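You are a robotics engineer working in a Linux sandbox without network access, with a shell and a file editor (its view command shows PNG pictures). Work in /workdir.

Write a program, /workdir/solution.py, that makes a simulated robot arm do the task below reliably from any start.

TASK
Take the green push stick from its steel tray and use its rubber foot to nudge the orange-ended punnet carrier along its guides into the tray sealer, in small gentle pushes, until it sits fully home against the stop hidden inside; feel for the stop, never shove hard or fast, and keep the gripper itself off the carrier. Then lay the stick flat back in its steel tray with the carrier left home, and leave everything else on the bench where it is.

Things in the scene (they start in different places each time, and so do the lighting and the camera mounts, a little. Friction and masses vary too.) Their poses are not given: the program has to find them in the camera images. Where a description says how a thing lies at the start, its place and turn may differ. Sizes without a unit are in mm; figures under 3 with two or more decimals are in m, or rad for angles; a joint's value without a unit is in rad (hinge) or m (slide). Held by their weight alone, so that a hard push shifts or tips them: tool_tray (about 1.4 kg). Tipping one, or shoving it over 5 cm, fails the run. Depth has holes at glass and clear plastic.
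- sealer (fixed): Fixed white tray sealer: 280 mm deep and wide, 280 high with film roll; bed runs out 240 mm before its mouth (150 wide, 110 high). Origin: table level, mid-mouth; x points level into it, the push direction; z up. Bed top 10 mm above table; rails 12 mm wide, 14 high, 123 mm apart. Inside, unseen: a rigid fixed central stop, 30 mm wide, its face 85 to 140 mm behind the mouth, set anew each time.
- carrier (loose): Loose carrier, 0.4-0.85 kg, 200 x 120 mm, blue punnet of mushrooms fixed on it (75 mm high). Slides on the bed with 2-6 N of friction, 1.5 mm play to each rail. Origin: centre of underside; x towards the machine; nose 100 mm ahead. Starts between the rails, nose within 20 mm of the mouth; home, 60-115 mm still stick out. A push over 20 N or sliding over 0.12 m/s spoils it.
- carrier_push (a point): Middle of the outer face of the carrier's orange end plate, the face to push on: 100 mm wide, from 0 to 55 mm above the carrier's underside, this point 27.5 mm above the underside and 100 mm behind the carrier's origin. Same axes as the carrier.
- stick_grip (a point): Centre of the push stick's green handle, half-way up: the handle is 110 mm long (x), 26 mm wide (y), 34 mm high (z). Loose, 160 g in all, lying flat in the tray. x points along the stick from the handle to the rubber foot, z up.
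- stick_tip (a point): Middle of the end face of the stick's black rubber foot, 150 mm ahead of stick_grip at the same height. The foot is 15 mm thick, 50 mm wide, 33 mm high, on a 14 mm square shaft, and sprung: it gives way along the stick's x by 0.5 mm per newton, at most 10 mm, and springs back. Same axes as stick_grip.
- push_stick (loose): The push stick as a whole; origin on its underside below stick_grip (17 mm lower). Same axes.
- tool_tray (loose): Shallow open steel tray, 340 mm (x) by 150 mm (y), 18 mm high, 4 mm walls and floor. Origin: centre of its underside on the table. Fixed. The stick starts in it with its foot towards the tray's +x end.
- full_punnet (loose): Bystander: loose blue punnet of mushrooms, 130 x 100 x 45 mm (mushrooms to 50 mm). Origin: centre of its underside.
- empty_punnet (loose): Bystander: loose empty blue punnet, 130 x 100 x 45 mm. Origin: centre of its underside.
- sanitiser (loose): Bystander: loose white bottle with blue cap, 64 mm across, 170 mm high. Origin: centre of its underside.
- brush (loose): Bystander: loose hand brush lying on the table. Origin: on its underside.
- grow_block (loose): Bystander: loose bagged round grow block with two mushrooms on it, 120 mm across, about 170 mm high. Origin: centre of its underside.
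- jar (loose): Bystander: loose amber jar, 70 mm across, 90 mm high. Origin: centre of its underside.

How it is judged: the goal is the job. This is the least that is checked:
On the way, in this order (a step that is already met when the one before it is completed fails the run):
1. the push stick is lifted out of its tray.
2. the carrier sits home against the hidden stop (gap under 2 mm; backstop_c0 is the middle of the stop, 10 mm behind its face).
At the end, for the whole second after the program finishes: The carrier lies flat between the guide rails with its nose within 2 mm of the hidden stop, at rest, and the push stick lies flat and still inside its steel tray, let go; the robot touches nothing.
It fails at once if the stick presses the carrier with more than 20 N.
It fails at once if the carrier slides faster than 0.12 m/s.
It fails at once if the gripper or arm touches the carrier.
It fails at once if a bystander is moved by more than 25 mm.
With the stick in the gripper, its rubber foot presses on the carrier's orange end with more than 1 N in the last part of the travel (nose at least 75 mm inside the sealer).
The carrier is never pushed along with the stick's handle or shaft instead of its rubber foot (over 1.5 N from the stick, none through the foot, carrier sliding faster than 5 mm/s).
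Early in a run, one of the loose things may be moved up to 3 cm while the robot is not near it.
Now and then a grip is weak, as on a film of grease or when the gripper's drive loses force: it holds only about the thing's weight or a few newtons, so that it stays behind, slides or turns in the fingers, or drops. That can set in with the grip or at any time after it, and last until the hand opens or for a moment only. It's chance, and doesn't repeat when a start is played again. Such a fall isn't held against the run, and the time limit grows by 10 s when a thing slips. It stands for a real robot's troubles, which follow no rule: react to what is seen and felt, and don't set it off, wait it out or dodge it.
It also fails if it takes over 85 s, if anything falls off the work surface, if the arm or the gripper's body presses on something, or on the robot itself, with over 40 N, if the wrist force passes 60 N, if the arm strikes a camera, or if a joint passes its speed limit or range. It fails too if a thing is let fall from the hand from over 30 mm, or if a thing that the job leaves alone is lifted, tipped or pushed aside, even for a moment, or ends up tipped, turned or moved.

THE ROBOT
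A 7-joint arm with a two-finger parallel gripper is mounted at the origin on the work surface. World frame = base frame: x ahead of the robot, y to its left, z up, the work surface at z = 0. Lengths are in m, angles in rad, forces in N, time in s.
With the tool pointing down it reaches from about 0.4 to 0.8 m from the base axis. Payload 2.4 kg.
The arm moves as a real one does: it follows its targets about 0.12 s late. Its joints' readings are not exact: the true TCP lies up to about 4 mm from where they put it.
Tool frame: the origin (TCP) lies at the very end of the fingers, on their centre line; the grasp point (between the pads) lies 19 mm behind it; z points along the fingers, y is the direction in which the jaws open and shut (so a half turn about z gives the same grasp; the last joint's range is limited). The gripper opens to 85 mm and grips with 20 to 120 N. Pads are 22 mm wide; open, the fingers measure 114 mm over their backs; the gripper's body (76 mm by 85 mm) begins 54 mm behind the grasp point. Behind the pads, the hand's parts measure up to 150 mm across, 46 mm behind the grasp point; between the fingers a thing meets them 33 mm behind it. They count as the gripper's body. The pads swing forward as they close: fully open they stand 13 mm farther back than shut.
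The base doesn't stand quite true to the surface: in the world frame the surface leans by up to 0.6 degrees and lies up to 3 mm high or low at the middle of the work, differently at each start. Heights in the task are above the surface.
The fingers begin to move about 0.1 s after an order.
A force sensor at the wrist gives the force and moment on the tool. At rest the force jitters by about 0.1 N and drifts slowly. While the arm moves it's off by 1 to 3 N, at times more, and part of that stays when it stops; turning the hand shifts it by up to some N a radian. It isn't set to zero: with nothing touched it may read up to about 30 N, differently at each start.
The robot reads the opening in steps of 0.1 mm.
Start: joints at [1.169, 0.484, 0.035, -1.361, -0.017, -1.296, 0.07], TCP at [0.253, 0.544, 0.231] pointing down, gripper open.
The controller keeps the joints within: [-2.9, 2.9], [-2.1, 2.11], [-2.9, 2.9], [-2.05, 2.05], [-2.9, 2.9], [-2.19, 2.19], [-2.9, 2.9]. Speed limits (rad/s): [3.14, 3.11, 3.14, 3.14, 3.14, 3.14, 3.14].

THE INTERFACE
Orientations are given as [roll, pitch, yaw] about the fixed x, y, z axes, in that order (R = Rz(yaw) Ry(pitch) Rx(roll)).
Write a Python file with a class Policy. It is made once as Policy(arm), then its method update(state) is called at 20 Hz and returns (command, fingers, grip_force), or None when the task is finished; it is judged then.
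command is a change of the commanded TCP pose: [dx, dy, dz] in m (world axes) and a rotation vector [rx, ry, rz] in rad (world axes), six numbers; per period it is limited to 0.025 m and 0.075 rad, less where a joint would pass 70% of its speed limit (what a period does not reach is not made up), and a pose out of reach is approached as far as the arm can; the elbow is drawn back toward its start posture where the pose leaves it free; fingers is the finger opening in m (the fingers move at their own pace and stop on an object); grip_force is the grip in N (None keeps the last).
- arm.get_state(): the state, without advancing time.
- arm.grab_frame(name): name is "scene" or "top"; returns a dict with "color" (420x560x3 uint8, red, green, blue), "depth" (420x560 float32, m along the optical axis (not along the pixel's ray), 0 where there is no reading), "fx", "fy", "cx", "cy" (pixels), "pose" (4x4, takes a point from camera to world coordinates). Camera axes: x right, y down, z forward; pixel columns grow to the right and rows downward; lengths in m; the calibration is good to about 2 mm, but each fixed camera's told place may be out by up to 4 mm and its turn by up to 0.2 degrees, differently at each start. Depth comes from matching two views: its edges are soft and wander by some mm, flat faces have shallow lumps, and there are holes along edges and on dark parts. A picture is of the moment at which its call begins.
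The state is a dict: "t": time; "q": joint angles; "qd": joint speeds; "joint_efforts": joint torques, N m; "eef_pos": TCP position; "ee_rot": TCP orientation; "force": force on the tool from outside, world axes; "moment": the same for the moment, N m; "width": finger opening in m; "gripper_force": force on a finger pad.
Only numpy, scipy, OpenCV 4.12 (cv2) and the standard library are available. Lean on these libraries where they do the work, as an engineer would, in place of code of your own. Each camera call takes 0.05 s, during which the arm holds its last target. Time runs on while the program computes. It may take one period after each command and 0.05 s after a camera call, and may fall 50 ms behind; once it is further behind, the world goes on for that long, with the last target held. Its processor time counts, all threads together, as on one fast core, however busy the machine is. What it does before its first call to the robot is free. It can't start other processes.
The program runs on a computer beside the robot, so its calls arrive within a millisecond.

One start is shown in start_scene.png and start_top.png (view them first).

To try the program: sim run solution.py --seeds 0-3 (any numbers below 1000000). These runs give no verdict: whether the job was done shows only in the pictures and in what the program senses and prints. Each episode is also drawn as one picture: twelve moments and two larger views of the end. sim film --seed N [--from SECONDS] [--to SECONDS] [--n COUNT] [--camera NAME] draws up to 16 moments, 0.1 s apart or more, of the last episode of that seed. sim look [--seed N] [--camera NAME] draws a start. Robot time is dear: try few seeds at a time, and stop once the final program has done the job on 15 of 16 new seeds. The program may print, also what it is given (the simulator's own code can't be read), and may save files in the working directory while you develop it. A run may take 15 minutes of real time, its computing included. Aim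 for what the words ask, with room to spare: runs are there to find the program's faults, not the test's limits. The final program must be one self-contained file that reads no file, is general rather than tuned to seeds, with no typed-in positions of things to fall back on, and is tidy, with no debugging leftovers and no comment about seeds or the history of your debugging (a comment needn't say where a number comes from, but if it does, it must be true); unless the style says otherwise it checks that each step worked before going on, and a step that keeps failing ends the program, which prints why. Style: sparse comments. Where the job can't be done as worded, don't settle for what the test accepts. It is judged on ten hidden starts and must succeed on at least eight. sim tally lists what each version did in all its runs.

View /workdir/start_scene.png

View /workdir/start_top.png

```bash
cd /workdir; ls -la; sim --help; python3 -c "import numpy,scipy,cv2;print(numpy.__version__,scipy.__version__,cv2.__version__)"; nproc
```

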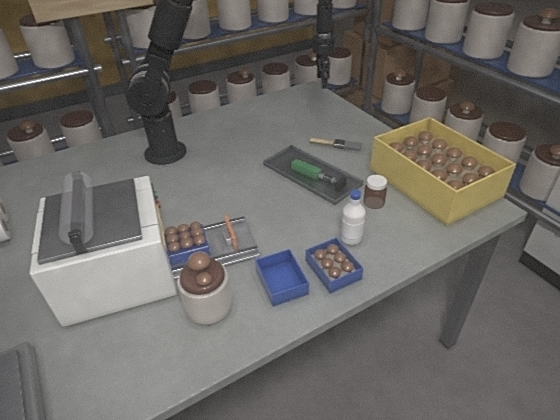

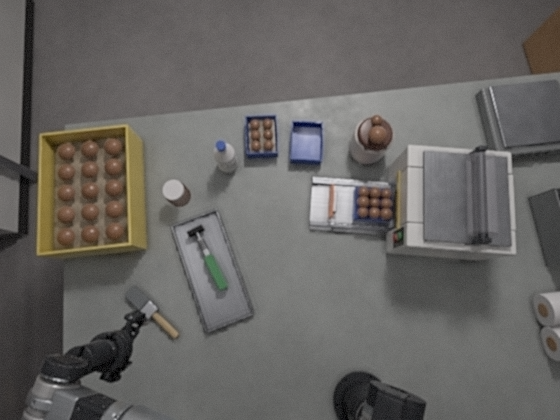

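```text
total 676
drwxr-xr-x  3 agent agent   4096 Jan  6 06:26 .
drwxr-xr-x 23 root  root    4096 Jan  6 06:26 ..
drwxr-xr-x  2 agent agent   4096 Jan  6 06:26 pics
-rw-r--r--  1 agent agent 357019 Jan  1  1970 start_scene.png
-rw-r--r--  1 agent agent 316505 Jan  1  1970 start_top.png
usage: sim [-h] {run,look,film,tally} ...

positional arguments:
  {run,look,film,tally}

options:
  -h, --help            show this help message and exit
2.3.5 1.16.1 4.12.0
4
```

```bash
cd /workdir; sim run --help; sim look --help; sim film --help; mkdir -p data; cat > cap.py <<'E'
import numpy as np, pickle, time
class Policy:
    def __init__(s, arm):
        s.arm=arm
        fr={n:[arm.grab_frame(n) for _ in range(4)] for n in ('top','scene')}
        st=arm.get_state()
        print(st)
        import glob
        k=int(abs(fr['top'][0]['pose'][0,3])*1e7)
        print(k, fr['top'][0]['pose'], fr['scene'][0]['pose'], [(fr[n][0]['fx'],fr[n][0]['cx']) for n in fr])
        pickle.dump((fr,st),open(f'/workdir/data/f{k}.pkl','wb'))
    def update(s,st): return None
E
sim run cap.py --seeds 0-7; ls data pics
```

```text
usage: sim run [-h] [--seeds SEEDS] [--film] program

positional arguments:
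  program

options:
  -h, --help     show this help message and exit
  --seeds SEEDS
  --film
usage: sim look [-h] [--seed SEED] [--camera CAMERA]

options:
  -h, --help       show this help message and exit
  --seed SEED
  --camera CAMERA
usage: sim film [-h] [--seed SEED] [--from START] [--to STOP] [--n N]
                [--camera CAMERA]

options:
  -h, --help       show this help message and exit
  --seed SEED
  --from START
  --to STOP
  --n N
  --camera CAMERA
seed 0: ran (1.7 s)
  peaks (forces smoothed over 0.04 s; joint_speed as a share of its limit): {'wrist_N': 0.03, 'joint_speed': 0.0}
  printed:
    {'t': 0.4, 'q': array([ 1.16870784,  0.48552811,  0.03537528, -1.36100401, -0.01700586,
           -1.29649047,  0.07008465]), 'qd': array([ 0.00010155,  0.00017473,  0.00112472, -0.00046984, -0.0006483 ,
           -0.00075791, -0.00191972]), 'joint_efforts': array([-6.02697719e-02, -3.53352365e+01, -1.60473759e+00,  1.65633433e+01,
           -6.08601040e-01, -1.53726512e-02,  2.54841719e-03]), 'eef_pos': array([0.25317666, 0.54390252, 0.23063543]), 'ee_rot': array([-3.14153035e+00,  1.14025155e-03,  1.13514789e+00]), 'force': array([  5.89415522,  11.43279974, -19.04630346]), 'moment': array([ 0.26162446, -0.34054857, -0.12867382]), 'gripper_force': 0.0, 'width': 0.085405}
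    3486966 [[-0.02417726 -0.97790144  0.20766377  0.34869669]
     [-0.99967863  0.02523294  0.00243585  0.18035407]
     [-0.00762199 -0.20753814 -0.97819723  1.17378978]
     [ 0.          0.          0.          1.        ]] [[ 0.49107823  0.56727409 -0.66109173  1.42229308]
     [ 0.8710813  -0.31305716  0.37843439 -0.28622857]
     [ 0.00771653 -0.76170553 -0.64787741  0.88159857]
     [ 0.          0.          0.          1.        ]] [(375.84079234118195, 275.44206741068183), (424.118175160481, 286.9468963429779)]
seed 1: ran (1.7 s)
  peaks (forces smoothed over 0.04 s; joint_speed as a share of its limit): {'wrist_N': 0.02, 'joint_speed': 0.0}
  printed:
    {'t': 0.4, 'q': array([ 1.16871732,  0.48450532,  0.03536945, -1.36186879, -0.01701432,
           -1.29650644,  0.07011041]), 'qd': array([ 0.00038147, -0.00111263,  0.00012173, -0.0009744 ,  0.00120776,
            0.00156365, -0.00027861]), 'joint_efforts': array([-2.98421969e-01, -3.91569527e+01, -1.65002551e+00,  1.42367386e+01,
           -6.18004741e-01, -2.19022637e-03, -1.31281712e-03]), 'eef_pos': array([0.25305153, 0.54359255, 0.23091096]), 'ee_rot': array([-3.14156405e+00,  9.96155380e-04,  1.13514297e+00]), 'force': array([  1.79072274, -10.80614664,  -4.94100433]), 'moment': array([-0.10686963,  0.0482337 , -0.13073283]), 'gripper_force': 0.0, 'width': 0.085405}
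    3433587 [[-4.02724314e-02 -9.77435032e-01  2.07361735e-01  3.43358701e-01]
     [-9.99161508e-01  4.09266633e-02 -1.13573898e-03  1.97360053e-01]
     [-7.37651285e-03 -2.07233603e-01 -9.78263677e-01  1.19565182e+00]
     [ 0.00000000e+00  0.00000000e+00  0.00000000e+00  1.00000000e+00]] [[ 0.51064487  0.5368212  -0.67161359  1.43103167]
     [ 0.85978816 -0.31657642  0.40067903 -0.30285133]
     [ 0.00247597 -0.78205011 -0.62321064  0.83839321]
     [ 0.          0.          0.          1.        ]] [(375.84079234118195, 275.44206741068183), (424.118175160481, 286.9468963429779)]
seed 2: ran (1.7 s)
  peaks (forces smoothed over 0.04 s; joint_speed as a share of its limit): {'wrist_N': 0.03, 'joint_speed': 0.0}
  printed:
    {'t': 0.4, 'q': array([ 1.16870763,  0.48451756,  0.03536912, -1.36101428, -0.01701978,
           -1.2964905 ,  0.07008282]), 'qd': array([ 0.00034195,  0.00182507,  0.00080652,  0.00028893, -0.00073484,
           -0.00030293,  0.00070481]), 'joint_efforts': array([-6.96502392e-03, -3.95292178e+01, -1.59152820e+00,  1.65622272e+01,
           -6.13781959e-01, -2.60167520e-02,  8.84758744e-03]), 'eef_pos': array([0.25319652, 0.54392935, 0.23123826]), 'ee_rot': array([-3.14151335e+00,  1.39519121e-04,  1.13514802e+00]), 'force': array([ -0.38040148,  -4.23396622, -16.3938675 ]), 'moment': array([ 0.14813814,  0.20224807, -0.05324279]), 'gripper_force': 0.0, 'width': 0.085405}
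    3410330 [[-0.10483692 -0.97165476  0.21188733  0.34103303]
     [-0.99448089  0.1033116  -0.01828852  0.20631629]
     [-0.00412029 -0.21263522 -0.97712296  1.19595153]
     [ 0.          0.          0.          1.        ]] [[ 0.48935646  0.55968603 -0.6687913   1.44055588]
     [ 0.87200189 -0.32454414  0.36644756 -0.28279297]
     [-0.01195672 -0.76251075 -0.64686505  0.86710862]
     [ 0.          0.          0.          1.        ]] [(375.84079234118195, 275.44206741068183), (424.118175160481, 286.9468963429779)]
seed 3: ran (1.7 s)
  peaks (forces smoothed over 0.04 s; joint_speed as a share of its limit): {'wrist_N': 0.02, 'joint_speed': 0.0}
  printed:
    {'t': 0.4, 'q': array([ 1.16868628,  0.48449426,  0.03537218, -1.36101751, -0.01701803,
           -1.29648589,  0.07009473]), 'qd': array([-1.19435646e-03,  4.17083395e-04,  8.31904258e-05,  1.58599134e-03,
            6.66079948e-05,  2.76364846e-03,  4.77337376e-04]), 'joint_efforts': array([ 3.10938843e-01, -3.95058388e+01, -1.44274907e+00,  1.65650289e+01,
           -5.89684654e-01, -2.20453620e-02,  8.47029637e-04]), 'eef_pos': array([0.25320653, 0.54392587, 0.23125075]), 'ee_rot': array([-3.14150935e+00,  1.15018643e-04,  1.13511704e+00]), 'force': array([ 5.31241495, -0.07993235,  0.45052464]), 'moment': array([-0.00307944, -0.08336698, -0.04234413]), 'gripper_force': 0.0, 'width': 0.085405}
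    3445316 [[ 0.0230577  -0.98132027  0.19099444  0.34453161]
     [-0.99968579 -0.02075316  0.01405778  0.1942518 ]
     [-0.00983144 -0.19125857 -0.98149045  1.19356399]
     [ 0.          0.          0.          1.        ]] [[ 0.49124084  0.56934974 -0.65918382  1.4319956 ]
     [ 0.87102071 -0.31908976  0.37350321 -0.29517321]
     [ 0.00231515 -0.75764279 -0.65266534  0.87536555]
     [ 0.          0.          0.          1.        ]] [(375.84079234118195, 275.44206741068183), (424.118175160481, 286.9468963429779)]
seed 4: ran (1.7 s)
  peaks (forces smoothed over 0.04 s; joint_speed as a share of its limit): {'wrist_N': 0.02, 'joint_speed': 0.0}
  printed:
    {'t': 0.4, 'q': array([ 1.16870402,  0.48449875,  0.0353746 , -1.36186273, -0.01700612,
           -1.29649501,  0.07010729]), 'qd': array([-0.00091017, -0.00033855,  0.00065114,  0.00109259,  0.00027531,
            0.00019089, -0.00016724]), 'joint_efforts': array([-1.99372089e-01, -3.91483510e+01, -1.61857024e+00,  1.42445525e+01,
           -6.16941898e-01, -7.77949732e-03,  1.83438726e-03]), 'eef_pos': array([0.25305633, 0.54359744, 0.23091667]), 'ee_rot': array([-3.14155237e+00,  9.72776000e-04,  1.13513504e+00]), 'force': array([-13.3228641 ,  -1.10583748,  -3.99566173]), 'moment': array([ 0.01171923,  0.39459716, -0.1519162 ]), 'gripper_force': 0.0, 'width': 0.085405}
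    3411637 [[ 0.08889804 -0.97353125  0.21055651  0.34116375]
     [-0.99602625 -0.08802762  0.01352197  0.18601082]
     [ 0.00537072 -0.21092189 -0.97748816  1.20247531]
     [ 0.          0.          0.          1.        ]] [[ 0.48768119  0.54334108 -0.68333559  1.44354634]
     [ 0.87292909 -0.31489141  0.37260998 -0.26543948]
     [-0.0127222  -0.7782184  -0.62786485  0.86728582]
     [ 0.          0.          0.          1.        ]] [(375.84079234118195, 275.44206741068183), (424.118175160481, 286.9468963429779)]
seed 5: ran (1.7 s)
  peaks (forces smoothed over 0.04 s; joint_speed as a share of its limit): {'wrist_N': 0.03, 'joint_speed': 0.0}
  printed:
    {'t': 0.4, 'q': array([ 1.16871461,  0.48554175,  0.03537886, -1.36186426, -0.01700946,
           -1.2964973 ,  0.07009097]), 'qd': array([ 1.52306355e-03,  3.26823451e-05,  7.32569572e-04,  2.02686851e-03,
            1.35277843e-03, -2.71079428e-03, -4.37684069e-04]), 'joint_efforts': array([-8.33709200e-02, -3.54206244e+01, -1.63473395e+00,  1.41568793e+01,
           -6.09633021e-01, -3.44197682e-02, -5.66835392e-03]), 'eef_pos': array([0.25303393, 0.54356429, 0.23029101]), 'ee_rot': array([-3.14158882e+00,  2.01884102e-03,  1.13516660e+00]), 'force': array([  2.66900297, -13.41725422,  -2.62645562]), 'moment': array([-0.79609107, -0.27750697,  0.55638502]), 'gripper_force': 0.0, 'width': 0.085405}
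    3425958 [[-0.10651492 -0.97329632  0.20334414  0.34259584]
     [-0.99424563  0.10660381 -0.01054807  0.19902086]
     [-0.01141086 -0.20329755 -0.97905051  1.18438377]
     [ 0.          0.          0.          1.        ]] [[ 0.4916133   0.56512124 -0.66253629  1.427673  ]
     [ 0.87049378 -0.29830018  0.39148127 -0.30222235]
     [ 0.02359969 -0.76919112 -0.63858286  0.86316876]
     [ 0.          0.          0.          1.        ]] [(375.84079234118195, 275.44206741068183), (424.118175160481, 286.9468963429779)]
seed 6: ran (1.7 s)
  peaks (forces smoothed over 0.04 s; joint_speed as a share of its limit): {'wrist_N': 0.02, 'joint_speed': 0.0}
  printed:
    {'t': 0.4, 'q': array([ 1.16871781,  0.48553285,  0.0353745 , -1.36185575, -0.01700288,
           -1.29649538,  0.07009599]), 'qd': array([-6.12928475e-04,  1.17909430e-04, -9.62180683e-05, -7.01562620e-04,
           -8.35591141e-04, -4.15591437e-04, -7.04909144e-04]), 'joint_efforts': array([-2.73028989e-01, -3.51232625e+01, -1.65618683e+00,  1.42109759e+01,
           -6.19377773e-01, -1.18879894e-02,  5.51527175e-03]), 'eef_pos': array([0.25303406, 0.54356867, 0.23029957]), 'ee_rot': array([-3.14158356e+00,  1.99990839e-03,  1.13515899e+00]), 'force': array([-5.91751819, 15.17140441,  1.69850935]), 'moment': array([0.40051264, 0.15613072, 0.04825483]), 'gripper_force': 0.0, 'width': 0.085405}
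    3788961 [[ 1.18024707e-02 -9.82803879e-01  1.84274893e-01  3.78896154e-01]
     [-9.99929984e-01 -1.17577453e-02  1.33543241e-03  1.80636953e-01]
     [ 8.54189104e-04 -1.84277752e-01 -9.82873837e-01  1.18994967e+00]
     [ 0.00000000e+00  0.00000000e+00  0.00000000e+00  1.00000000e+00]] [[ 5.02915736e-01  5.51582373e-01 -6.65456722e-01  1.42954933e+00]
     [ 8.64335325e-01 -3.20532896e-01  3.87534655e-01 -2.90315147e-01]
     [ 4.56514599e-04 -7.70075028e-01 -6.37953167e-01  8.70094846e-01]
     [ 0.00000000e+00  0.00000000e+00  0.00000000e+00  1.00000000e+00]] [(375.84079234118195, 275.44206741068183), (424.118175160481, 286.9468963429779)]
seed 7: ran (1.7 s)
  peaks (forces smoothed over 0.04 s; joint_speed as a share of its limit): {'wrist_N': 0.02, 'joint_speed': 0.0}
  printed:
    {'t': 0.4, 'q': array([ 1.16868443,  0.48450557,  0.03537006, -1.3618569 , -0.01699756,
           -1.29648758,  0.07009433]), 'qd': array([ 0.00092003, -0.00195193,  0.00021639,  0.00030816,  0.00049265,
           -0.00014807, -0.00054371]), 'joint_efforts': array([ 8.62978865e-02, -3.95948441e+01, -1.56185455e+00,  1.41550967e+01,
           -6.08446392e-01, -3.66560177e-02,  7.27329082e-04]), 'eef_pos': array([0.25306833, 0.54359623, 0.23091469]), 'ee_rot': array([-3.14154559e+00,  9.66851753e-04,  1.13512197e+00]), 'force': array([  3.23599253, -10.66758475,   1.09848158]), 'moment': array([-0.24254006, -0.07114161, -0.00855791]), 'gripper_force': 0.0, 'width': 0.085405}
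    3252448 [[ 1.07648742e-01 -9.68867400e-01  2.22952260e-01  3.25244893e-01]
     [-9.94188791e-01 -1.04765106e-01  2.47572143e-02  1.78773550e-01]
     [-6.28840649e-04 -2.24321721e-01 -9.74514941e-01  1.17742064e+00]
     [ 0.00000000e+00  0.00000000e+00  0.00000000e+00  1.00000000e+00]] [[ 0.51846126  0.54010198 -0.66293874  1.41295815]
     [ 0.85500139 -0.33927429  0.39225703 -0.30700838]
     [-0.01305927 -0.77018362 -0.63768852  0.84522719]
     [ 0.          0.          0.          1.        ]] [(375.84079234118195, 275.44206741068183), (424.118175160481, 286.9468963429779)]
8 run
data:
f3252448.pkl
f3410330.pkl
f3411637.pkl
f3425958.pkl
f3433587.pkl
f3445316.pkl
f3486966.pkl
f3788961.pkl

pics:
```

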